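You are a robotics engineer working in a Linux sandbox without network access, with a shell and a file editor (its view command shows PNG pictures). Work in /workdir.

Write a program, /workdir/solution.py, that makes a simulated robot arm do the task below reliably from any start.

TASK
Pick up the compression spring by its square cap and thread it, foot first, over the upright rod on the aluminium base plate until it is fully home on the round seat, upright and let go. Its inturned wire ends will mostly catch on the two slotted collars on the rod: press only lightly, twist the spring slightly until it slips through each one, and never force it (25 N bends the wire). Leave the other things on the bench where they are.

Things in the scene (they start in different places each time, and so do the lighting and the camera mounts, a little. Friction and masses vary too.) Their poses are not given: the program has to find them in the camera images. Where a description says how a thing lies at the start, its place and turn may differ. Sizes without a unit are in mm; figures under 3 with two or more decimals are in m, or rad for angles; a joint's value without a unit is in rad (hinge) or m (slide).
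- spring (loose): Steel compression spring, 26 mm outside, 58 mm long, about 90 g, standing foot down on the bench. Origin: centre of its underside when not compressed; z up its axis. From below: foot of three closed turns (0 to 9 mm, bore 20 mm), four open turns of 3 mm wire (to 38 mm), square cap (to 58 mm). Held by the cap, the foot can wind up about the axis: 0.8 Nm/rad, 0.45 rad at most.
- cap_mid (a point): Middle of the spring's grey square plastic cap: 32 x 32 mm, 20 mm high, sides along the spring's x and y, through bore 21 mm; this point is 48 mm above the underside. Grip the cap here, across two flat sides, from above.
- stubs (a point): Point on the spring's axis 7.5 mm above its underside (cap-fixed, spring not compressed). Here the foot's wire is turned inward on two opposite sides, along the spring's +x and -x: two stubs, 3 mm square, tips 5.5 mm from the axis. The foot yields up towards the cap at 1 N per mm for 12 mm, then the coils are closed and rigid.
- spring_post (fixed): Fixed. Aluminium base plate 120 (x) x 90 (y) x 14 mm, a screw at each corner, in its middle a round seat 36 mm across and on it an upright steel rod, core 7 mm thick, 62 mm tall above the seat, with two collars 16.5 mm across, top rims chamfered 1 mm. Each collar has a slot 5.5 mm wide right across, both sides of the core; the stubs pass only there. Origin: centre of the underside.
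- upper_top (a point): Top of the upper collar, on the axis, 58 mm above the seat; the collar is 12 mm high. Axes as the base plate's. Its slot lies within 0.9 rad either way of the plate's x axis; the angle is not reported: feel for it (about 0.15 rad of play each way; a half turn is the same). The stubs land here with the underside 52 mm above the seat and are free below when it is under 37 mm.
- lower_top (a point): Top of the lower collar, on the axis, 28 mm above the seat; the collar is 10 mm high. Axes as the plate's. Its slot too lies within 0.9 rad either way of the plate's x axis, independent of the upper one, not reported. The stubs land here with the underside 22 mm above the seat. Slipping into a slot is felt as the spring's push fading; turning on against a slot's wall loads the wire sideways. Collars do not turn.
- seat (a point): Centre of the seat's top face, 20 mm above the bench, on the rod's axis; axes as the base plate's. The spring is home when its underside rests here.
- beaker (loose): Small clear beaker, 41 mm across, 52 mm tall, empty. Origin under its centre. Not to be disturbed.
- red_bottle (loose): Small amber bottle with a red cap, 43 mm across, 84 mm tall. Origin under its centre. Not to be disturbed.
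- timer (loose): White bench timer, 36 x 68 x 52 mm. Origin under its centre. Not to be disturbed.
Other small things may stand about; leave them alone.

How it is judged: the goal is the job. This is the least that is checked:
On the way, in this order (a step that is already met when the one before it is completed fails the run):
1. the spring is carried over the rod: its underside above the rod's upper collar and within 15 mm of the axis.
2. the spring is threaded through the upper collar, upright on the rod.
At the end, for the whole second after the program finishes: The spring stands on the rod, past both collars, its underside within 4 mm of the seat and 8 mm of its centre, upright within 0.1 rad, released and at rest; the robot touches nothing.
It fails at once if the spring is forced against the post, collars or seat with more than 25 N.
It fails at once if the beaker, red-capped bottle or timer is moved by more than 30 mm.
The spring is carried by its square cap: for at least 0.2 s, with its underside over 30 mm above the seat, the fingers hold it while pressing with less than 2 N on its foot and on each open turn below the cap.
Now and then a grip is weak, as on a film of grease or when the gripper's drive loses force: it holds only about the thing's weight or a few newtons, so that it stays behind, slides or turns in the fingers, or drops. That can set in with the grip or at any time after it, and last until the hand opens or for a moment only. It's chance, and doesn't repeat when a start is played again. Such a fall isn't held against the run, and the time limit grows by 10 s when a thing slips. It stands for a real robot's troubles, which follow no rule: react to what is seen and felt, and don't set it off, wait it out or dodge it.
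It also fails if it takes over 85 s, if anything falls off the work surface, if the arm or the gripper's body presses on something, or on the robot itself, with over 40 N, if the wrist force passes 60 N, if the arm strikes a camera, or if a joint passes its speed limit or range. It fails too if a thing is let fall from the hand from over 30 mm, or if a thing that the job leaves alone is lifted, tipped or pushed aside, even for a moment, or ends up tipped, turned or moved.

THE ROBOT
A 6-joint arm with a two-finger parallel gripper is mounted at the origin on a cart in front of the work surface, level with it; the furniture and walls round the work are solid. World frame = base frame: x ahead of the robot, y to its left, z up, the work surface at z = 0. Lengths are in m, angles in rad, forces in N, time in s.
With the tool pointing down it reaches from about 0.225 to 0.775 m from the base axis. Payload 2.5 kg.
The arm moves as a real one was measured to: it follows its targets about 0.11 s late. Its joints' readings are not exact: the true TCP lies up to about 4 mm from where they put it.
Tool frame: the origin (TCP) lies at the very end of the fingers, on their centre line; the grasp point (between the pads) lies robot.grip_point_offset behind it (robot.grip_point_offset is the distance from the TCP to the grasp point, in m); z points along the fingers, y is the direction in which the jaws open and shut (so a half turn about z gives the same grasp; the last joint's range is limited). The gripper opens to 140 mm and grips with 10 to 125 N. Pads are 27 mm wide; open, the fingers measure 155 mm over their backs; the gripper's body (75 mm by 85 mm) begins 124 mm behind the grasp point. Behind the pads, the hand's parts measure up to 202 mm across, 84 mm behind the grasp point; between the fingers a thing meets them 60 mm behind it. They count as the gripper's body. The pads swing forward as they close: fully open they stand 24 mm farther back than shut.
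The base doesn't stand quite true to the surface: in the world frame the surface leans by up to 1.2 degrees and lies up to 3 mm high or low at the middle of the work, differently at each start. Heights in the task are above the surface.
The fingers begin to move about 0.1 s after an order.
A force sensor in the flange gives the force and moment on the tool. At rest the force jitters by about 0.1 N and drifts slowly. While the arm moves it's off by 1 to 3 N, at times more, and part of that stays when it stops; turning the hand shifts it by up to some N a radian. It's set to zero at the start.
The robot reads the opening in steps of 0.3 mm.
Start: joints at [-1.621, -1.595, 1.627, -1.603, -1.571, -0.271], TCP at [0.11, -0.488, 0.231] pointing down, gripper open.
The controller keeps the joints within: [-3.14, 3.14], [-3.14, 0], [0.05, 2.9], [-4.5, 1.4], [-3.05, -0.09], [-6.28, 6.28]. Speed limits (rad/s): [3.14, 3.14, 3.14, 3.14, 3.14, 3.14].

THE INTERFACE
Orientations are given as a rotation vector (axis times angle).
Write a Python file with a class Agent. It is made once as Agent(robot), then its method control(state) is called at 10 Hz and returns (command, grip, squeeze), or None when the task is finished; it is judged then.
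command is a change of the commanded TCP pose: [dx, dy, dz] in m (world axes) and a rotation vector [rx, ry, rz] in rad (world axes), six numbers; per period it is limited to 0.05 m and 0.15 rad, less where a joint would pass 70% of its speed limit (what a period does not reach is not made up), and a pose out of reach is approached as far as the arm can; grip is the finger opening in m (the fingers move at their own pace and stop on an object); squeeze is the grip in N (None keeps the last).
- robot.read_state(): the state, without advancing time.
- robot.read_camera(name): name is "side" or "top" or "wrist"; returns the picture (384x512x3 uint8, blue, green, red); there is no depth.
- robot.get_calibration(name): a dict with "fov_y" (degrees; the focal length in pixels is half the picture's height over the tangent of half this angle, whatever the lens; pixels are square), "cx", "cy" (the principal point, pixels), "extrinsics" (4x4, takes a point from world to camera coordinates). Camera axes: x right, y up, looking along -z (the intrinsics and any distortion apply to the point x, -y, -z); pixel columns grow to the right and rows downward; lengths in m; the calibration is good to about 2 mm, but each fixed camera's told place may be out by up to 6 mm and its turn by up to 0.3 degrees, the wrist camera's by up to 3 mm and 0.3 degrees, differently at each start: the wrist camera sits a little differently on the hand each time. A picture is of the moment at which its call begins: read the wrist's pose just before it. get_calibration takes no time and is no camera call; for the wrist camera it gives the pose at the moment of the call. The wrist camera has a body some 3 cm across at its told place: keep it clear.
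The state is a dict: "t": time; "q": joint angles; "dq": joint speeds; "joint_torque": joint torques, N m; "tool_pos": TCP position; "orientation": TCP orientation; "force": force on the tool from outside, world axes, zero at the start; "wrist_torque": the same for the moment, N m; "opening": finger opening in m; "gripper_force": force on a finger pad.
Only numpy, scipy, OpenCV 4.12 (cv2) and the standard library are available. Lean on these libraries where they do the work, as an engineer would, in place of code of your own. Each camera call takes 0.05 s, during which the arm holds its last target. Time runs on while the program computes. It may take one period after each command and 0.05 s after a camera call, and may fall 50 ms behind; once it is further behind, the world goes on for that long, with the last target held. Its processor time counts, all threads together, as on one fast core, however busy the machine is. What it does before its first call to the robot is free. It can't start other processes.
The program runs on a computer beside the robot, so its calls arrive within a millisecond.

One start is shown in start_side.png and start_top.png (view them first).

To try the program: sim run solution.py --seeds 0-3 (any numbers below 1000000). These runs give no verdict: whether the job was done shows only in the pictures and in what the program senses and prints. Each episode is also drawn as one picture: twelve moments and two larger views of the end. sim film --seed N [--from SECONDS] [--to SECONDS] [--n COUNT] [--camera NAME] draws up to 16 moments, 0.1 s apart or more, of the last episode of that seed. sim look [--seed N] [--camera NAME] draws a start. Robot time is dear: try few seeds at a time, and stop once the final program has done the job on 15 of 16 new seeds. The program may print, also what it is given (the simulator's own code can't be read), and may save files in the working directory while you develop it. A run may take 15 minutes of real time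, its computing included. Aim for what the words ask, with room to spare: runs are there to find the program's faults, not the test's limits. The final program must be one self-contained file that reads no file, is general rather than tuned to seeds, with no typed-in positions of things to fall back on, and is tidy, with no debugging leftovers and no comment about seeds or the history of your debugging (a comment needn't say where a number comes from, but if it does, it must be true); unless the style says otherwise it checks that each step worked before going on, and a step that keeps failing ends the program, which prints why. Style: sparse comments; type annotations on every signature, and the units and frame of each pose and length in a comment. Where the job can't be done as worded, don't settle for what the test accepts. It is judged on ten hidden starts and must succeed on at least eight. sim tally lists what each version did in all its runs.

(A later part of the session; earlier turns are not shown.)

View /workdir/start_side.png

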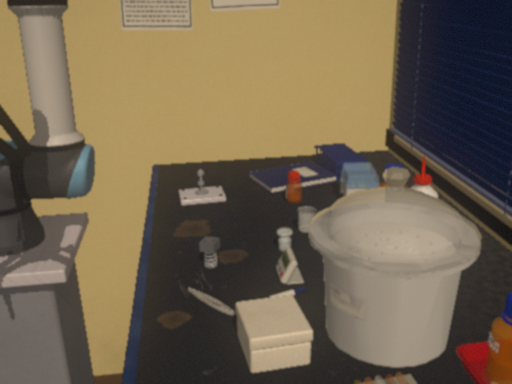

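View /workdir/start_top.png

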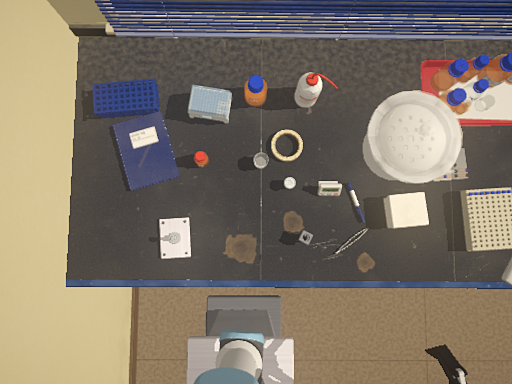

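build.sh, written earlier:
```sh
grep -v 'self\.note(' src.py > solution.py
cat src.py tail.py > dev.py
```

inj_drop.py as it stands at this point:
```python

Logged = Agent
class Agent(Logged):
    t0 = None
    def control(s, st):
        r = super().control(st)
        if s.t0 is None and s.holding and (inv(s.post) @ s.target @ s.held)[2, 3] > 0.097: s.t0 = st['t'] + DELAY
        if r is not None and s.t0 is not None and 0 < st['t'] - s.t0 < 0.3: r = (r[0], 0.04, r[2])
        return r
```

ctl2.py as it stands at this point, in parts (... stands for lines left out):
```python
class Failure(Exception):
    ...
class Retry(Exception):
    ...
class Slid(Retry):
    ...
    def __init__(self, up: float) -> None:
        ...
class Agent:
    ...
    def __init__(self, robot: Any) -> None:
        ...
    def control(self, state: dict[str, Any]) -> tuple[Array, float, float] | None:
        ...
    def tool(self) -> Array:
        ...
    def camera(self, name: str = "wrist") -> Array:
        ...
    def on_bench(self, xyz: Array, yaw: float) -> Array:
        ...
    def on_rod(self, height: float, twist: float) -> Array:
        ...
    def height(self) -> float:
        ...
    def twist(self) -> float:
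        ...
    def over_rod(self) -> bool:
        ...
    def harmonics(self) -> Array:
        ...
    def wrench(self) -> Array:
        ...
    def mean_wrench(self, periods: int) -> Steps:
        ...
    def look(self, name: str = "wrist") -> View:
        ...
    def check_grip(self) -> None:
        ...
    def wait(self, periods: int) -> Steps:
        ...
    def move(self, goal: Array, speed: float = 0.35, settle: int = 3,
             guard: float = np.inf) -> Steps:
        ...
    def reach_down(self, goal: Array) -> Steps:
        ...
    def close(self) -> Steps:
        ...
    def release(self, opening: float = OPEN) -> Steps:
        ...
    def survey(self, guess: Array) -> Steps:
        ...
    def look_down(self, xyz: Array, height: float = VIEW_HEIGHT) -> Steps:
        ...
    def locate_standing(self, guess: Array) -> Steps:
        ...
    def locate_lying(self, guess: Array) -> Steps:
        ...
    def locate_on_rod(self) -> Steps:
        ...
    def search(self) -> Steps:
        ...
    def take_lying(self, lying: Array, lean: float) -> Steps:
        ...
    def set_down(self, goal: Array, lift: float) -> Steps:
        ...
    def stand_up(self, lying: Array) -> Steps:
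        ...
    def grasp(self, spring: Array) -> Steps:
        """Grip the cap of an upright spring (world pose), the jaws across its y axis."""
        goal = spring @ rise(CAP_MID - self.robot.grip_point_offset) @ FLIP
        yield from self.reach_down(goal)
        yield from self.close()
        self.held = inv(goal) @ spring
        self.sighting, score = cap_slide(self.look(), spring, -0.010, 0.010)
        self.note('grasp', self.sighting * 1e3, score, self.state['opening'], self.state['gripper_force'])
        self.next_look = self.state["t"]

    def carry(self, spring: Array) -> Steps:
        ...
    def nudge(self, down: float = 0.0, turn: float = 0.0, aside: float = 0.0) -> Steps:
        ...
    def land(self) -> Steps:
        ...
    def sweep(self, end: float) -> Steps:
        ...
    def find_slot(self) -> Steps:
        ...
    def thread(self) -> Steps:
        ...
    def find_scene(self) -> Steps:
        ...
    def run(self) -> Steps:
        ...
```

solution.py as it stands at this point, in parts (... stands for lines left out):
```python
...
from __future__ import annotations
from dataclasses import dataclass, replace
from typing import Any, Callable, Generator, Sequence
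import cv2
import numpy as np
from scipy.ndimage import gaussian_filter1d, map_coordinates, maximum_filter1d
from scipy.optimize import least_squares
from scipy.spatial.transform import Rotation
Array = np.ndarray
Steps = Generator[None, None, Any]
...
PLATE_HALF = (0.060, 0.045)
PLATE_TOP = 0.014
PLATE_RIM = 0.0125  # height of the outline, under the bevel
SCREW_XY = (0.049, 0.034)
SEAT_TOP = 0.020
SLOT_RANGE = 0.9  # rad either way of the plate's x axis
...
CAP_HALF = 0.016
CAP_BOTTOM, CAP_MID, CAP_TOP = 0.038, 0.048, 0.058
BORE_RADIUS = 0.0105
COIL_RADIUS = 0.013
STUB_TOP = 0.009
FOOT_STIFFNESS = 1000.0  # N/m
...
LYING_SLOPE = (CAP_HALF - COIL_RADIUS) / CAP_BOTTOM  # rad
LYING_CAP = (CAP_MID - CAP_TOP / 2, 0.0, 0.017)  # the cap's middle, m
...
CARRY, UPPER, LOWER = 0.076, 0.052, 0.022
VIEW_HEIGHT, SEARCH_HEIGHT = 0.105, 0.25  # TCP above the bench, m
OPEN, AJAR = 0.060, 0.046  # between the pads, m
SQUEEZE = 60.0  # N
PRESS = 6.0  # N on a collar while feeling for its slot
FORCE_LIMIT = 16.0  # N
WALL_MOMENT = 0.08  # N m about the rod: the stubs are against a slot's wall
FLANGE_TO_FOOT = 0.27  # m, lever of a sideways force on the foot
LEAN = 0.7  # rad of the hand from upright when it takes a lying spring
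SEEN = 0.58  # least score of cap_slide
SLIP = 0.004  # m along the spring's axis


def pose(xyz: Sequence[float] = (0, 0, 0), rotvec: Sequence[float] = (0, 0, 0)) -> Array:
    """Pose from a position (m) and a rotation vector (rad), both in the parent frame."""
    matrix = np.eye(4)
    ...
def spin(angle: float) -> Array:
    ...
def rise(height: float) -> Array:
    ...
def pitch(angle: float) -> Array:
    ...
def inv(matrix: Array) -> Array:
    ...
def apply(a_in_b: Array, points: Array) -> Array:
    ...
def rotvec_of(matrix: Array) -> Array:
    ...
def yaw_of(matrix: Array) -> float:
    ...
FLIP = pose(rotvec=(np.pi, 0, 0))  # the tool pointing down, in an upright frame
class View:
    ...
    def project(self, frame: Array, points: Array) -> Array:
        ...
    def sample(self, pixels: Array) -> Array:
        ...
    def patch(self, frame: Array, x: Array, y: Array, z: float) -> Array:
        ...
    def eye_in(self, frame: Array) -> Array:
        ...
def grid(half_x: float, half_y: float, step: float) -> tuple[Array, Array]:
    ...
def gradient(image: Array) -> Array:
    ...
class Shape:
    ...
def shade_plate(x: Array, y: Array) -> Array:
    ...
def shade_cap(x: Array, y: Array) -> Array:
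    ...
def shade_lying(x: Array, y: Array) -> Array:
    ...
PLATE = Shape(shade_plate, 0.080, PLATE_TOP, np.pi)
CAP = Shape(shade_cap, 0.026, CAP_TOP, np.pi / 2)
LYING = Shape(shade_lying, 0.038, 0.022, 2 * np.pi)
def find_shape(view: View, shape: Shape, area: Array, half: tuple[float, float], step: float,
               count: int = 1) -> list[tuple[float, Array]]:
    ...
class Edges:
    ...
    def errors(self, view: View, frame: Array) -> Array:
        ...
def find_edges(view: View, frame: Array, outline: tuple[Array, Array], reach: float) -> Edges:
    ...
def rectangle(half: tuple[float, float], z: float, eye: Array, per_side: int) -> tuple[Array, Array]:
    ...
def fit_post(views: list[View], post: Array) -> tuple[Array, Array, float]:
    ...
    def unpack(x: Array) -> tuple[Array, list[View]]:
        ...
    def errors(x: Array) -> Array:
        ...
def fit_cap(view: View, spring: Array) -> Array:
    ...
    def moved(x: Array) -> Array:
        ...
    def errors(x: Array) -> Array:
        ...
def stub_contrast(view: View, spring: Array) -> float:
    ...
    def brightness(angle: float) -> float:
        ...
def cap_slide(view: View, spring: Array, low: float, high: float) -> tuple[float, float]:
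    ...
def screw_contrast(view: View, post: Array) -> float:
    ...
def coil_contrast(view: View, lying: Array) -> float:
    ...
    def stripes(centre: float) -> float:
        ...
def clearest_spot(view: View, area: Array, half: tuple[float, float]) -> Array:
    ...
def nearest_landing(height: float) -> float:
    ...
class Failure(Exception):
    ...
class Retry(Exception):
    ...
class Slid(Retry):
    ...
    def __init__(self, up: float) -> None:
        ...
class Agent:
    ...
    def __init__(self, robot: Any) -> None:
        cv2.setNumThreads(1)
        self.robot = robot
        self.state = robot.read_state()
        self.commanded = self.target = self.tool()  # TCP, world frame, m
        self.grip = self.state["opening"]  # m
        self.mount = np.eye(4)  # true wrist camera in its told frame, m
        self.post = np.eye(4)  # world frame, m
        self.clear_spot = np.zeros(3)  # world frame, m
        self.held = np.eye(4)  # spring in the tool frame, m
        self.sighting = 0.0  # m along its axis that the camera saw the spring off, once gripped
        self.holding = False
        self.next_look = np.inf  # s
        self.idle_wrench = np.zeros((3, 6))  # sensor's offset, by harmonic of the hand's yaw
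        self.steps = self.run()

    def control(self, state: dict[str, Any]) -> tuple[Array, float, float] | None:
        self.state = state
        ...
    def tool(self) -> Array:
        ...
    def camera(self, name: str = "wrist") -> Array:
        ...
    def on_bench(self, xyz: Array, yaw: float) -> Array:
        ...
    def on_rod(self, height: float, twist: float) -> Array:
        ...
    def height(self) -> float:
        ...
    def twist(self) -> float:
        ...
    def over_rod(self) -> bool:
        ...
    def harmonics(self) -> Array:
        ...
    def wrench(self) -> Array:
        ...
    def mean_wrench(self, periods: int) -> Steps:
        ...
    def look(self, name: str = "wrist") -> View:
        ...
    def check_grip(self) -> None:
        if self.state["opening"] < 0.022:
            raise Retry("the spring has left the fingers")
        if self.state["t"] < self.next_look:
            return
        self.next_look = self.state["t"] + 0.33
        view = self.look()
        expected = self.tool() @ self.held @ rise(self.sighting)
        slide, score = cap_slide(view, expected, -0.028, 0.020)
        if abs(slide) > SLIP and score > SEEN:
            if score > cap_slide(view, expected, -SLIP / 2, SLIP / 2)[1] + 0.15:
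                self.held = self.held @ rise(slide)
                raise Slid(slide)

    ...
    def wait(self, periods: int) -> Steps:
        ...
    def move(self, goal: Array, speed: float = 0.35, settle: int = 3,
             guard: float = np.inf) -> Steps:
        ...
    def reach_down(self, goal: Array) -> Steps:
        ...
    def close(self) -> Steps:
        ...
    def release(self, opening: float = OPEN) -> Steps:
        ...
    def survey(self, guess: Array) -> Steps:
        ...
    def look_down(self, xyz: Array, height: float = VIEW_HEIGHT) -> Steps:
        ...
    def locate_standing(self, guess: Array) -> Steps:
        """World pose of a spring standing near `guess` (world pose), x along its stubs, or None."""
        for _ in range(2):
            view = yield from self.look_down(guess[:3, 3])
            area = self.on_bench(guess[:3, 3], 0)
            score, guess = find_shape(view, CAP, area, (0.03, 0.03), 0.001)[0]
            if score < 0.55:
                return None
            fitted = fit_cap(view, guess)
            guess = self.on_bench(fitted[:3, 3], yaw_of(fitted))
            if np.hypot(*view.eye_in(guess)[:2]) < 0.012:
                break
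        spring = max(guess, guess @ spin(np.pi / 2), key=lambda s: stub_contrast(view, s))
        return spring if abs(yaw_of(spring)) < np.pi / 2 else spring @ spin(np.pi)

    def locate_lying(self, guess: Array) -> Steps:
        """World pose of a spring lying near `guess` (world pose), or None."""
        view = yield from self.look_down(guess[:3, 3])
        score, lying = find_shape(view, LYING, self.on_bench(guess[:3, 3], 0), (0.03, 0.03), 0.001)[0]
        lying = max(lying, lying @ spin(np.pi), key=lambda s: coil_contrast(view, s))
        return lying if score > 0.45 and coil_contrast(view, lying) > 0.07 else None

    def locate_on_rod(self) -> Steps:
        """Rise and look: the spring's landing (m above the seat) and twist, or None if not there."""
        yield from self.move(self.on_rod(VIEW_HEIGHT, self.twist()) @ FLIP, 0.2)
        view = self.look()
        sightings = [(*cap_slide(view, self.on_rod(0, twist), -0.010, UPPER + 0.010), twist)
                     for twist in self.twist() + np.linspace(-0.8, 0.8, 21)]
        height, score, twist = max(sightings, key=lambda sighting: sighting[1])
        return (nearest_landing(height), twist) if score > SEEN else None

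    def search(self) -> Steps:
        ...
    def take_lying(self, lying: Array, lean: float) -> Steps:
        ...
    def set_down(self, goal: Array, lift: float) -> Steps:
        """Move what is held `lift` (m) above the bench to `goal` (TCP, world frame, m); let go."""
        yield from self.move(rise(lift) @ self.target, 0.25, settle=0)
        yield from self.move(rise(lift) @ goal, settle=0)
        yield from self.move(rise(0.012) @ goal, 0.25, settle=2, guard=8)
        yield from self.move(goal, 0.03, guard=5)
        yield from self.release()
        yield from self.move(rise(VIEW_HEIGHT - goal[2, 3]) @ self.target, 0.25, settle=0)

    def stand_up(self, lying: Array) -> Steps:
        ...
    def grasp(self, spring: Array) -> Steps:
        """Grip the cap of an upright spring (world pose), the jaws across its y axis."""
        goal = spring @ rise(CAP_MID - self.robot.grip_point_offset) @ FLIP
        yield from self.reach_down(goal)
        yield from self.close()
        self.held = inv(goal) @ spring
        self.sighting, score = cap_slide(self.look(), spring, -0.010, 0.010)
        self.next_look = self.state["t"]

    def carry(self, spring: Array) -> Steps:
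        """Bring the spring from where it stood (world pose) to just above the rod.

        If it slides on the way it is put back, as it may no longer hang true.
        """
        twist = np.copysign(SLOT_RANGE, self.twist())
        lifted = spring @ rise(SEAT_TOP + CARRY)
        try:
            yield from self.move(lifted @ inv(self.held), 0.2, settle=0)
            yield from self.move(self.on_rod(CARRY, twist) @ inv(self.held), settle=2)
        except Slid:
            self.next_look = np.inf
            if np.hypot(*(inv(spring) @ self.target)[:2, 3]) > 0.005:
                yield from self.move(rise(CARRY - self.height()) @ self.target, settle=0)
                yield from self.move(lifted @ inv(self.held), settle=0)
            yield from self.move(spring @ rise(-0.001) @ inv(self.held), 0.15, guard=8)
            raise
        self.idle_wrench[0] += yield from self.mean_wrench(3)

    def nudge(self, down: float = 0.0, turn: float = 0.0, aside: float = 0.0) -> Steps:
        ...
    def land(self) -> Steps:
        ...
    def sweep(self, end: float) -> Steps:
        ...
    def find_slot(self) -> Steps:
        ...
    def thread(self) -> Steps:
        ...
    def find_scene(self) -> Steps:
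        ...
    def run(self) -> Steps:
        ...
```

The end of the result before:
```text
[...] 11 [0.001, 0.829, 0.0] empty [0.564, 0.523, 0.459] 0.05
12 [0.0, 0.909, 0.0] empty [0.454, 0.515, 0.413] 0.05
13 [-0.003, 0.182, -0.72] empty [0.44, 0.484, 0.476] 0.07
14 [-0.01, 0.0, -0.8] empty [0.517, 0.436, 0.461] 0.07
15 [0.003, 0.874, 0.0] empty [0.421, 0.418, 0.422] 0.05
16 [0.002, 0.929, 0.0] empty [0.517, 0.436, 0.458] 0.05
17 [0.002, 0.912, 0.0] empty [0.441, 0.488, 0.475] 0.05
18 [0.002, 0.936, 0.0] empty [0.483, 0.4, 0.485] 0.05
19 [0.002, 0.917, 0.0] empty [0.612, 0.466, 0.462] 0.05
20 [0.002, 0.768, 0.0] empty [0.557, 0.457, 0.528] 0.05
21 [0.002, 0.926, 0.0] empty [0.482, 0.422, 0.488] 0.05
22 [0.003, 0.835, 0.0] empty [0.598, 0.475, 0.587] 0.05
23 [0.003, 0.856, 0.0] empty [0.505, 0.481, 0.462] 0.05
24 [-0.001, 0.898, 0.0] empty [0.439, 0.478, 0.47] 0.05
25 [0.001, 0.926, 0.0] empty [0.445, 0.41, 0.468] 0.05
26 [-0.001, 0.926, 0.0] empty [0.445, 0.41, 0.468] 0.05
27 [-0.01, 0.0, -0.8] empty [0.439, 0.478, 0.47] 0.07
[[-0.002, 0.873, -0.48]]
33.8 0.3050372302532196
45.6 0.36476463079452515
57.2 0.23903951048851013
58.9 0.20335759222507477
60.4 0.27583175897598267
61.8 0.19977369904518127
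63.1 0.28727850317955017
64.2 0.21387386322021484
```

```bash
cd /workdir; python3 - <<'E'
s=open('src.py').read()
def rep(a,b):
    global s
    assert a in s,a
    s=s.replace(a,b)
rep("SEEN = 0.58  # least score of cap_slide","SEEN_IN_HAND, SEEN_ON_ROD = 0.58, 0.68  # least scores of cap_slide")
rep("twist) if score > SEEN else","twist) if score > SEEN_ON_ROD else")
rep("and score > SEEN:","and score > SEEN_IN_HAND:")
open('src.py','w').write(s)
E
sh build.sh
(cat dev.py inj_drop.py | sed "s/(inv(s.post) @ s.target @ s.held)\[2, 3\] > 0.097/s.over_rod() and s.height() < 0.04/"; echo DELAY=0.0) > dev_drop.py; sim run dev_drop.py --seeds 29 | grep -v drawn
cat > inj_stay.py <<'E'

Logged = Agent
class Agent(Logged):
    phase = 0
    def control(s, st):
        r = super().control(st)
        if r is None: return r
        if s.phase == 0 and s.holding: s.phase = 1
        if s.phase == 1 and r[1] > 0.01: s.phase = 2
        if s.phase == 1: r = (r[0], 0.0322, r[2])
        return r
E
cat dev.py inj_stay.py > dev_s.py; sim run dev_s.py --seeds 31 | grep -v drawn;  grep -hv ' n \[\|watch' d/run2[89].txt
```

```bash
cd /workdir; awk 'length>100{print FILENAME": "FNR": "length}' solution.py; python3 -m pyflakes solution.py 2>&1 | head; sed -n 1,330p solution.py
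```

```text
seed 29: ran (31.47 s, 0.57 s of it while the program computed)
  peaks (forces smoothed over 0.04 s; joint_speed as a share of its limit): {'wrist_N': 4.66, 'joint_speed': 0.39}
  printed:
    Trying again: the spring has left the fingers.
    The spring is home.
    log 28
1 run
seed 31: ran (41.47 s, 0.82 s of it while the program computed)
  peaks (forces smoothed over 0.04 s; joint_speed as a share of its limit): {'wrist_N': 4.33, 'joint_speed': 0.39}
  printed:
    Trying again: the spring slid -21 mm in the fingers.
    The spring is home.
    log 29
1 run
0.0 [(0.6487571001052856, 0.6521396040916443), (0.40900030732154846, 0.022755682468414307), (0.29138484597206116, 0.4228343367576599)] [0.7637223601341248, 0.534453272819519, 0.4776143431663513] [ 0.419 -0.12   0.   ]
9.3 post 1.000 [ 0.53    0.0563 -0.0036] [-0.0196  0.0028 -0.1564] [-0.0004  0.0007  0.0001] [0.0005 0.0001 0.    ]
12.2 cap score 0.673
12.2 cap [ 0.4293 -0.2185  0.0063] 0.002 -0.008 [-0.0012  0.0006  0.3283] [-0.025400638580322266, 0.7829968929290771]
16.0 grasp 3.200 0.712 0.030 61.951
22.4 landed 53.289 5.789
28.8 RETRY the spring has left the fingers
30.1 on rod -0.006 0.835 0.240
0.0 [(0.7065249681472778, 0.6021739840507507), (0.3995664715766907, 0.017831027507781982), (0.345027893781662, 0.02217036485671997)] [0.8000644445419312, 0.5010622143745422, 0.4204111099243164] [ 0.494 -0.021  0.   ]
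9.9 post 0.993 [ 0.681   0.0778 -0.0019] [ 0.009  -0.0107 -0.0193] [-0.0015 -0.0016 -0.0003] [-0.0001  0.0052  0.0003]
12.8 cap score 0.711
12.8 cap [ 0.5596 -0.1927  0.0013] -0.006 0.746 [ 0.0065 -0.0024  0.3284] [0.9430050849914551, 0.07032299041748047]
15.8 grasp 2.000 0.751 0.030 61.045
17.1 RETRY the spring slid -21 mm in the fingers
19.5 search [(0.79, array([ 0.5597, -0.1926]), True), (0.38, array([ 0.6597, -0.3246]), True), (0.5, array([ 0.6757, -0.2966]), False), (0.35, array([ 0.4397, -0.3326]), False)]
21.0 cap score 0.727
21.0 cap [ 0.5593 -0.1929  0.0014] -0.006 0.746 [0.0004 0.     0.3284] [0.9466819763183594, 0.10040855407714844]
24.0 grasp 2.000 0.721 0.030 61.020
32.3 landed 23.496 4.496
38.2 landed 1.179 4.683
40.1 on rod 0.001 0.814 0.000
```

```text
solution.py: 234: 101
solution.py: 580: 102
solution.py: 585: 101
solution.py: 759: 103
"""Thread a compression spring over a rod with two slotted collars.

Lengths are in m, angles in rad, forces in N. A pose is a 4x4 matrix; `a_in_b` takes points from
frame a to frame b, and a pose with no frame in its name is in the world frame.
"""
from __future__ import annotations

from dataclasses import dataclass, replace
from typing import Any, Callable, Generator, Sequence

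import cv2
import numpy as np
from scipy.ndimage import gaussian_filter1d, map_coordinates, maximum_filter1d
from scipy.optimize import least_squares
from scipy.spatial.transform import Rotation

Array = np.ndarray
Steps = Generator[None, None, Any]

# Post frame (origin under the plate's centre), m.
PLATE_HALF = (0.060, 0.045)
PLATE_TOP = 0.014
PLATE_RIM = 0.0125  # height of the outline, under the bevel
SCREW_XY = (0.049, 0.034)
SEAT_TOP = 0.020
SLOT_RANGE = 0.9  # rad either way of the plate's x axis

# Spring frame (origin at the centre of the underside), m.
CAP_HALF = 0.016
CAP_BOTTOM, CAP_MID, CAP_TOP = 0.038, 0.048, 0.058
BORE_RADIUS = 0.0105
COIL_RADIUS = 0.013
STUB_TOP = 0.009
FOOT_STIFFNESS = 1000.0  # N/m

# A lying spring's frame is on the bench under its middle, x towards the cap.
LYING_SLOPE = (CAP_HALF - COIL_RADIUS) / CAP_BOTTOM  # rad
LYING_CAP = (CAP_MID - CAP_TOP / 2, 0.0, 0.017)  # the cap's middle, m

# Heights of the spring's underside above the seat, m.
CARRY, UPPER, LOWER = 0.076, 0.052, 0.022

VIEW_HEIGHT, SEARCH_HEIGHT = 0.105, 0.25  # TCP above the bench, m
OPEN, AJAR = 0.060, 0.046  # between the pads, m
SQUEEZE = 60.0  # N
PRESS = 6.0  # N on a collar while feeling for its slot
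FORCE_LIMIT = 16.0  # N
WALL_MOMENT = 0.08  # N m about the rod: the stubs are against a slot's wall
FLANGE_TO_FOOT = 0.27  # m, lever of a sideways force on the foot
LEAN = 0.7  # rad of the hand from upright when it takes a lying spring
SEEN_IN_HAND, SEEN_ON_ROD = 0.58, 0.68  # least scores of cap_slide
SLIP = 0.004  # m along the spring's axis


def pose(xyz: Sequence[float] = (0, 0, 0), rotvec: Sequence[float] = (0, 0, 0)) -> Array:
    """Pose from a position (m) and a rotation vector (rad), both in the parent frame."""
    matrix = np.eye(4)
    matrix[:3, :3] = Rotation.from_rotvec(rotvec).as_matrix()
    matrix[:3, 3] = xyz
    return matrix


def spin(angle: float) -> Array:
    """Turn about z (rad)."""
    return pose(rotvec=(0, 0, angle))


def rise(height: float) -> Array:
    """Shift along z (m)."""
    return pose((0, 0, height))


def pitch(angle: float) -> Array:
    """Turn about y (rad)."""
    return pose(rotvec=(0, angle, 0))


def inv(matrix: Array) -> Array:
    return np.linalg.inv(matrix)


def apply(a_in_b: Array, points: Array) -> Array:
    """Take points (m) from frame a to frame b."""
    return points @ a_in_b[:3, :3].T + a_in_b[:3, 3]


def rotvec_of(matrix: Array) -> Array:
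    return Rotation.from_matrix(matrix[:3, :3]).as_rotvec()


def yaw_of(matrix: Array) -> float:
    """Heading of a pose's x axis about its parent's z (rad)."""
    return float(np.arctan2(matrix[1, 0], matrix[0, 0]))


FLIP = pose(rotvec=(np.pi, 0, 0))  # the tool pointing down, in an upright frame


@dataclass
class View:
    """A picture with its calibration."""

    image: Array
    camera: Array  # camera pose, world frame, m
    focal: float  # px
    centre: Array  # px

    def project(self, frame: Array, points: Array) -> Array:
        """Pixels of points (m) given in `frame` (world pose)."""
        p = apply(inv(self.camera) @ frame, points)
        return self.centre + self.focal * np.stack([-p[..., 0], p[..., 1]], -1) / p[..., 2:]

    def sample(self, pixels: Array) -> Array:
        """Blue channel, in which the bench and its stains are darkest."""
        return map_coordinates(self.image[..., 0], [pixels[..., 1], pixels[..., 0]],
                               output=np.float32, order=1, mode="nearest")

    def patch(self, frame: Array, x: Array, y: Array, z: float) -> Array:
        """Brightness on a level grid (m) in `frame` (world pose)."""
        return self.sample(self.project(frame, np.dstack([x, y, np.full_like(x, z)])))

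    def eye_in(self, frame: Array) -> Array:
        """Camera position (m) in `frame` (world pose)."""
        return (inv(frame) @ self.camera)[:3, 3]


def grid(half_x: float, half_y: float, step: float) -> tuple[Array, Array]:
    """x and y (m) of a grid centred on zero."""
    nx, ny = round(half_x / step), round(half_y / step)
    return np.meshgrid(np.arange(-nx, nx + 1) * step, np.arange(-ny, ny + 1) * step)


def gradient(image: Array) -> Array:
    smooth = cv2.GaussianBlur(image.astype(np.float32), (0, 0), 0.8)
    return np.dstack([cv2.Sobel(smooth, cv2.CV_32F, 1, 0), cv2.Sobel(smooth, cv2.CV_32F, 0, 1)]) / 8


@dataclass(frozen=True)
class Shape:
    """How a thing looks from above."""

    shade: Callable[[Array, Array], Array]  # brightness at x, y (m, own frame)
    radius: float  # m, encloses the drawing
    height: float  # m above the bench
    symmetry: float  # rad after which it looks the same


def shade_plate(x: Array, y: Array) -> Array:
    """Brightness at x, y (m, post frame)."""
    screw = np.hypot(abs(x) - SCREW_XY[0], abs(y) - SCREW_XY[1]) < 0.0045
    return 1.0 * ((abs(x) < PLATE_HALF[0]) & (abs(y) < PLATE_HALF[1])) - 2.0 * screw


def shade_cap(x: Array, y: Array) -> Array:
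    """Brightness at x, y (m, spring frame)."""
    return 1.0 * (np.maximum(abs(x), abs(y)) < CAP_HALF) - 0.7 * (np.hypot(x, y) < BORE_RADIUS)


def shade_lying(x: Array, y: Array) -> Array:
    """Brightness at x, y (m, lying spring's frame)."""
    width = np.where(x > CAP_BOTTOM - CAP_TOP / 2, CAP_HALF, COIL_RADIUS)
    return 1.0 * ((abs(x) < CAP_TOP / 2) & (abs(y) < width))


PLATE = Shape(shade_plate, 0.080, PLATE_TOP, np.pi)
CAP = Shape(shade_cap, 0.026, CAP_TOP, np.pi / 2)
LYING = Shape(shade_lying, 0.038, 0.022, 2 * np.pi)


def find_shape(view: View, shape: Shape, area: Array, half: tuple[float, float], step: float,
               count: int = 1) -> list[tuple[float, Array]]:
    """Best matches by edge direction, as (score up to 1, world pose on the bench).

    `area` is the world pose of the search area's middle on the bench; `half` and `step` are its
    half size and resolution (m).
    """
    x, y = grid(half[0] + shape.radius, half[1] + shape.radius, step)
    field = gradient(np.log(view.patch(area, x, y, shape.height) + 10))
    field /= np.linalg.norm(field, axis=2, keepdims=True) + 0.04
    u, v = grid(shape.radius, shape.radius, step / 3)
    size = 2 * round(shape.radius / step) + 1
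    turns = int(np.ceil(shape.symmetry * shape.radius / (2 * step)))
    angles = (np.arange(turns) / turns - 0.5) * shape.symmetry
    scores = []
    for angle in angles:
        c, s = np.cos(angle), np.sin(angle)
        drawing = shape.shade(c * u + s * v, c * v - s * u)
        edges = gradient(cv2.resize(drawing, (size, size), interpolation=cv2.INTER_AREA))
        edges /= np.linalg.norm(edges, axis=2).sum()
        scores.append(cv2.matchTemplate(field, edges, cv2.TM_CCORR))
    best, which = np.max(scores, axis=0), np.argmax(scores, axis=0)
    found = []
    for _ in range(count):
        _, score, _, (col, row) = cv2.minMaxLoc(best)
        at = (row + size // 2, col + size // 2)
        found.append((score, area @ pose((x[at], y[at], 0), (0, 0, angles[which[row, col]]))))
        cv2.circle(best, (col, row), size // 2, -1.0, -1)
    return found


@dataclass
class Edges:
    """Model points (m, own frame) with the picture's edge found for each (px)."""

    points: Array
    normals: Array
    pixels: Array

    def errors(self, view: View, frame: Array) -> Array:
        """Distance (px) of each point from its edge, the model being at world pose `frame`."""
        return np.sum((view.project(frame, self.points) - self.pixels) * self.normals, axis=1)


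def find_edges(view: View, frame: Array, outline: tuple[Array, Array], reach: float) -> Edges:
    """Find the sharpest fall in brightness within `reach` (px) across each point of an outline.

    The outline is points (m) and outward directions in `frame` (world pose).
    """
    points, outward = outline
    pixels = view.project(frame, points)
    along = view.project(frame, points + 1e-3 * np.cross(outward, (0, 0, 1))) - pixels
    normals = along[:, ::-1] * (1, -1) / np.linalg.norm(along, axis=1, keepdims=True)
    out = view.project(frame, points + 1e-3 * outward) - pixels
    normals *= np.sign(np.sum(normals * out, axis=1, keepdims=True))
    offsets = np.arange(-reach, reach + 0.01, 0.25)
    profiles = view.sample(pixels[:, None] + offsets[:, None] * normals[:, None])
    fall = -gaussian_filter1d(profiles, 2.5, axis=1, order=1, mode="nearest")
    peak = fall.argmax(axis=1).clip(1, len(offsets) - 2)
    before, top, after = (fall[np.arange(len(peak)), peak + k] for k in (-1, 0, 1))
    fine = (0.5 * (before - after) / (before - 2 * top + after - 1e-9)).clip(-1, 1)
    return Edges(points, normals, pixels + (offsets[peak] + 0.25 * fine)[:, None] * normals)


def rectangle(half: tuple[float, float], z: float, eye: Array, per_side: int) -> tuple[Array, Array]:
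    """Outline of a box's top, without the edges blurred by a side face that `eye` can see.

    All in m, in the box's frame.
    """
    points, outward = [], []
    for normal in np.array([(1.0, 0, 0), (-1, 0, 0), (0, 1, 0), (0, -1, 0)]):
        along = np.cross(normal, (0, 0, 1))
        depth, length = abs(normal[:2]) @ half, abs(along[:2]) @ half
        if eye @ normal < depth + 0.005:
            spots = np.linspace(-0.88, 0.88, per_side)[:, None] * length * along
            points.append(normal * depth + (0, 0, z) + spots)
            outward.append(np.tile(normal, (per_side, 1)))
    return np.vstack(points), np.vstack(outward)


def fit_post(views: list[View], post: Array) -> tuple[Array, Array, float]:
    """Fit the post's world pose and the wrist camera's mounting error to the plate's outline.

    Also returns the true camera's pose in the told camera's frame and the share of edges that fit.
    """
    prior = np.repeat([0.3 / 0.002, 0.3 / 0.002], 3)
    x = np.zeros(12)

    def unpack(x: Array) -> tuple[Array, list[View]]:
        mount = pose(x[6:9], x[9:])
        return post @ pose(x[:3], x[3:6]), [replace(v, camera=v.camera @ mount) for v in views]

    def errors(x: Array) -> Array:
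        frame, seen = unpack(x)
        return np.concatenate([e.errors(v, frame) for e, v in zip(edges, seen)] + [prior * x[6:]])

    for reach in (14, 5, 3):
        frame, seen = unpack(x)
        edges = [find_edges(v, frame, rectangle(PLATE_HALF, PLATE_RIM, v.eye_in(frame), 30), reach)
                 for v in seen]
        fit = least_squares(errors, x, loss="soft_l1", f_scale=0.3, x_scale=1e-3, max_nfev=20)
        x = fit.x
    return unpack(x)[0], pose(x[6:9], x[9:]), float(np.mean(abs(fit.fun) < 0.7))


def fit_cap(view: View, spring: Array) -> Array:
    """Refine a standing spring's world pose on the outline of its cap."""
    def moved(x: Array) -> Array:
        return spring @ pose(x[:3], (0, 0, x[3]))

    def errors(x: Array) -> Array:
        return edges.errors(view, moved(x))

    x = np.zeros(4)
    for reach in (4, 2):
        outline = rectangle((CAP_HALF, CAP_HALF), CAP_TOP, view.eye_in(moved(x)), 20)
        edges = find_edges(view, moved(x), outline, reach)
        x = least_squares(errors, x, loss="soft_l1", f_scale=0.2, x_scale="jac", max_nfev=15).x
    return moved(x)


def stub_contrast(view: View, spring: Array) -> float:
    """How much brighter the bore is along the x axis of `spring` (world pose) than beside it."""
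    def brightness(angle: float) -> float:
        radii = np.array([-0.008, -0.007, -0.0062, 0.0062, 0.007, 0.008])
        points = np.c_[radii * np.cos(angle), radii * np.sin(angle), np.full(6, STUB_TOP)]
        return float(np.log(view.sample(view.project(spring, points)) + 10).mean())

    return brightness(0) - (brightness(-0.6) + brightness(0.6)) / 2


def cap_slide(view: View, spring: Array, low: float, high: float) -> tuple[float, float]:
    """How far along its axis (m, from `low` to `high`) the cap lies from world pose `spring`.

    Also returns a score up to 1. The camera must be on the spring's +x side. Only edges that the
    pads leave free are used, in short pieces, as light and background decide their contrast.
    """
    step, margin = 0.0004, 25
    across = np.linspace(-0.014, 0.014, 36)
    lines = np.vstack([np.c_[np.full(36, x), across, np.full(36, z)] for x, z in
                       ((CAP_HALF, CAP_BOTTOM), (CAP_HALF, CAP_TOP), (-CAP_HALF, CAP_TOP))])
    slides = np.arange(low - margin * step, high + margin * step, step)
    pixels = view.project(spring, lines + slides[:, None, None] * (0, 0, 1))
    along = pixels[0, 1] - pixels[0, 0]
    normal = along[::-1] * (1, -1) / np.linalg.norm(along)
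    slopes = cv2.remap(gradient(view.image[..., 0]), pixels.astype(np.float32), None,
                       cv2.INTER_LINEAR).reshape(len(slides), -1, 12, 2)
    strength = abs((slopes @ normal).mean(axis=2))
    rival = maximum_filter1d(np.linalg.norm(slopes, axis=3).mean(axis=2), 2 * margin + 1, axis=0)
    scores = (strength / (rival + 1.5)).mean(axis=1)
    best = margin + scores[margin:-margin].argmax()
    return float(slides[best]), float(scores[best])


def screw_contrast(view: View, post: Array) -> float:
    """How much darker than the plate its third-darkest corner screw is; `post` is a world pose."""
    x, y = grid(0.005, 0.005, 0.001)
    contrasts = []
    for sx, sy in ((1, 1), (1, -1), (-1, 1), (-1, -1)):
        values = view.patch(post, sx * SCREW_XY[0] + x, sy * SCREW_XY[1] + y, PLATE_TOP)
        contrasts.append(1 - values.min() / (np.percentile(values, 80) + 1))
```

```bash
cd /workdir; python3 - <<'E'
s=open('src.py').read()
def rep(a,b):
    global s
    assert a in s,a
    s=s.replace(a,b)
rep("    prior = np.repeat([0.3 / 0.002, 0.3 / 0.002], 3)\n","    prior = 150.0  # px per m or rad of mounting error\n")
rep("def rectangle(half: tuple[float, float], z: float, eye: Array, per_side: int) -> tuple[Array, Array]:","def rectangle(half: tuple[float, float], z: float, eye: Array,\n              per_side: int) -> tuple[Array, Array]:")
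rep("        score, lying = find_shape(view, LYING, self.on_bench(guess[:3, 3], 0), (0.03, 0.03), 0.001)[0]","        area = self.on_bench(guess[:3, 3], 0)\n        score, lying = find_shape(view, LYING, area, (0.03, 0.03), 0.001)[0]")
rep("the spring's landing (m above the seat) and twist, or None if not there.","the spring's landing (m above the seat) and twist (rad), or None.")
rep('''                    self.next_look = np.inf
                    yield from self.move(self.on_rod(landing, self.twist()) @ inv(self.held), settle=1)
                    yield from self.release(AJAR)
                    yield from self.grasp(self.on_rod(landing, self.twist()))
''','''                    self.next_look = np.inf
                    resting = self.on_rod(landing, self.twist())
                    yield from self.move(resting @ inv(self.held), settle=1)
                    yield from self.release(AJAR)
                    yield from self.grasp(resting)
''')
rep("self.sighting, score = cap_slide","self.sighting, _ = cap_slide")
rep("self.sighting * 1e3, score,","self.sighting * 1e3,")
rep("self.sighting = 0.0  # m along its axis that the camera saw the spring off, once gripped","self.sighting = 0.0  # cap_slide's reading just after gripping, m")
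rep('''Move what is held `lift` (m) above the bench to `goal` (TCP, world frame, m); let go.''','''Raise what is held by `lift` (m), bring the TCP to `goal` (world frame, m), let go.''')
open('src.py','w').write(s)
E
sh build.sh; sed -n '/^class Agent/,$p' solution.py | grep -n "note\|seed"; awk 'length>100' solution.py; sim run solution.py --seeds 100-107 | grep -v "printed"
```

```text
seed 100: ran (36.38 s, 0.62 s of it while the program computed)
  peaks (forces smoothed over 0.04 s; joint_speed as a share of its limit): {'wrist_N': 4.5, 'joint_speed': 0.39}
    The spring is home.
seed 101: ran (40.38 s, 0.63 s of it while the program computed)
  peaks (forces smoothed over 0.04 s; joint_speed as a share of its limit): {'wrist_N': 4.32, 'joint_speed': 0.41}
    The spring is home.
seed 102: ran (40.58 s, 0.88 s of it while the program computed)
  peaks (forces smoothed over 0.04 s; joint_speed as a share of its limit): {'wrist_N': 4.69, 'joint_speed': 0.39}
    Trying again: the spring slid -6 mm in the fingers.
    The spring is home.
seed 103: ran (37.14 s, 0.59 s of it while the program computed)
  peaks (forces smoothed over 0.04 s; joint_speed as a share of its limit): {'wrist_N': 5.05, 'joint_speed': 0.39}
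    The spring is home.
seed 104: ran (31.11 s, 0.66 s of it while the program computed)
  peaks (forces smoothed over 0.04 s; joint_speed as a share of its limit): {'wrist_N': 4.61, 'joint_speed': 0.39}
    The spring is home.
seed 105: ran (41.54 s, 0.64 s of it while the program computed)
  peaks (forces smoothed over 0.04 s; joint_speed as a share of its limit): {'wrist_N': 4.44, 'joint_speed': 0.39}
    The spring is home.
seed 106: ran (32.77 s, 0.38 s of it while the program computed)
  peaks (forces smoothed over 0.04 s; joint_speed as a share of its limit): {'wrist_N': 5.03, 'joint_speed': 0.39}
    The spring is home.
seed 107: ran (33.87 s, 0.57 s of it while the program computed)
  peaks (forces smoothed over 0.04 s; joint_speed as a share of its limit): {'wrist_N': 3.92, 'joint_speed': 0.39}
    The spring is home.
seed 100 drawn, picture: /workdir/pics/film_40_100.png
seed 101 drawn, picture: /workdir/pics/film_40_101.png
seed 102 drawn, picture: /workdir/pics/film_40_102.png
seed 103 drawn, picture: /workdir/pics/film_40_103.png
seed 104 drawn, picture: /workdir/pics/film_40_104.png
seed 105 drawn, picture: /workdir/pics/film_40_105.png
seed 106 drawn, picture: /workdir/pics/film_40_106.png
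seed 107 drawn, picture: /workdir/pics/film_40_107.png
8 run
```

```bash
cd /workdir; sim run solution.py --seeds 108-115 | grep -v "printed\|drawn"; python3 -c "
import cv2,glob,numpy as np
I=[]
for s in range(100,116):
    im=cv2.imread(glob.glob(f'pics/film_*_{s}.png')[0]);c=cv2.resize(im[790:1010,200:420],(380,380),interpolation=cv2.INTER_CUBIC);cv2.putText(c,str(s),(5,22),0,.8,(0,255,0),2);I.append(c)
cv2.imwrite('m.png',np.vstack([np.hstack(I[i:i+4]) for i in range(0,16,4)]))"; sim tally
```

View /workdir/m.png

```text
seed 108: ran (38.76 s, 0.71 s of it while the program computed)
  peaks (forces smoothed over 0.04 s; joint_speed as a share of its limit): {'wrist_N': 5.64, 'joint_speed': 0.39}
    The spring is home.
seed 109: ran (41.61 s, 0.71 s of it while the program computed)
  peaks (forces smoothed over 0.04 s; joint_speed as a share of its limit): {'wrist_N': 5.06, 'joint_speed': 0.43}
    The spring is home.
seed 110: ran (38.07 s, 0.72 s of it while the program computed)
  peaks (forces smoothed over 0.04 s; joint_speed as a share of its limit): {'wrist_N': 3.52, 'joint_speed': 0.39}
    The spring is home.
seed 111: ran (32.32 s, 0.68 s of it while the program computed)
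  peaks (forces smoothed over 0.04 s; joint_speed as a share of its limit): {'wrist_N': 3.75, 'joint_speed': 0.39}
    The spring is home.
seed 112: ran (39.88 s, 0.73 s of it while the program computed)
  peaks (forces smoothed over 0.04 s; joint_speed as a share of its limit): {'wrist_N': 5.2, 'joint_speed': 0.39}
    The spring is home.
seed 113: ran (32.62 s, 0.62 s of it while the program computed)
  peaks (forces smoothed over 0.04 s; joint_speed as a share of its limit): {'wrist_N': 4.74, 'joint_speed': 0.39}
    The spring is home.
seed 114: ran (32.89 s, 0.59 s of it while the program computed)
  peaks (forces smoothed over 0.04 s; joint_speed as a share of its limit): {'wrist_N': 4.2, 'joint_speed': 0.39}
    The spring is home.
seed 115: ran (43.87 s, 0.77 s of it while the program computed)
  peaks (forces smoothed over 0.04 s; joint_speed as a share of its limit): {'wrist_N': 3.44, 'joint_speed': 0.41}
    Trying again: the spring slid -11 mm in the fingers.
    On the rod, the spring slid +5 mm in the fingers.
    The spring is home.
8 run
versions 1-3: 3 runs
version 4, dev.py: 4 runs, on seeds 2-5; peak wrist force 5 N, highest fall 0 mm, largest shift of a thing to be left alone 0 mm
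version 5, dev.py: 8 runs, on seeds 6-13; peak wrist force 6 N, highest fall 14 mm, largest shift of a thing to be left alone 0 mm
version 6, dev_drop.py: 3 runs, on seeds 20-22; peak wrist force 6 N, highest fall 71 mm, largest shift of a thing to be left alone 0 mm
version 7, dev_drop.py: 2 runs, on seeds 21-22; peak wrist force 7 N, highest fall 81 mm, largest shift of a thing to be left alone 0 mm
version 8, dev_w.py: 1 runs, on seeds 23; peak wrist force 4 N, highest fall 0 mm, largest shift of a thing to be left alone 0 mm
version 9, dev_drop.py: 3 runs, on seeds 24-26; peak wrist force 6 N, highest fall 40 mm, largest shift of a thing to be left alone 0 mm
version 10, dev_w.py: 2 runs, on seeds 27-28; peak wrist force 5 N, highest fall 7 mm, largest shift of a thing to be left alone 0 mm
version 11, dev_drop.py: 2 runs, on seeds 29-30; peak wrist force 6 N, highest fall 10 mm, largest shift of a thing to be left alone 0 mm
version 12, dev_drop.py: 2 runs, on seeds 29-30; peak wrist force 6 N, highest fall 19 mm, largest shift of a thing to be left alone 201 mm
version 13, dev_drop.py: 1 runs, on seeds 29; peak wrist force 5 N, highest fall 13 mm, largest shift of a thing to be left alone 0 mm
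version 14, dev_s.py: 1 runs, on seeds 31; peak wrist force 4 N, highest fall 0 mm, largest shift of a thing to be left alone 0 mm
version 15, solution.py as it stands: 16 runs, on seeds 100-115; peak wrist force 6 N, highest fall 0 mm, largest shift of a thing to be left alone 0 mm
```

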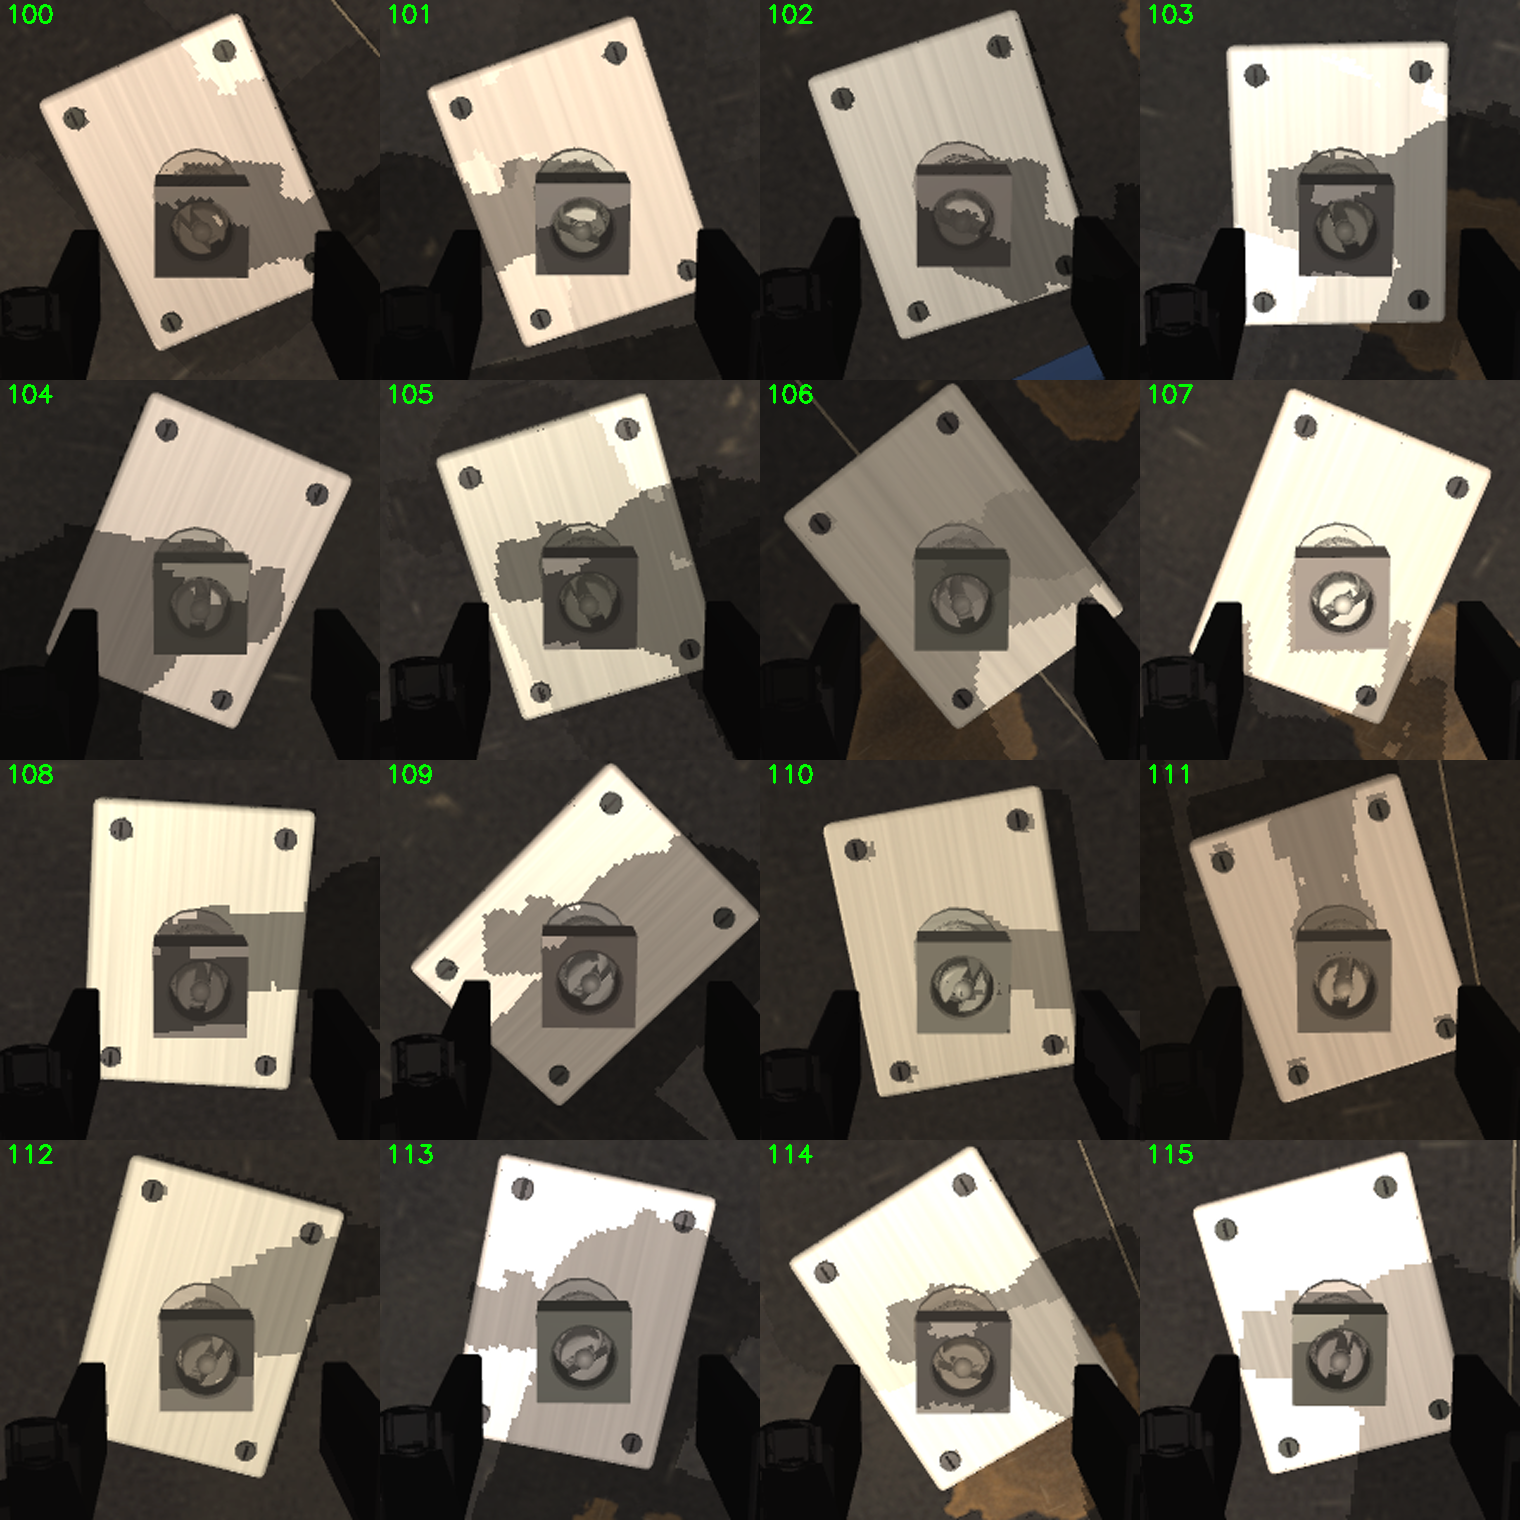

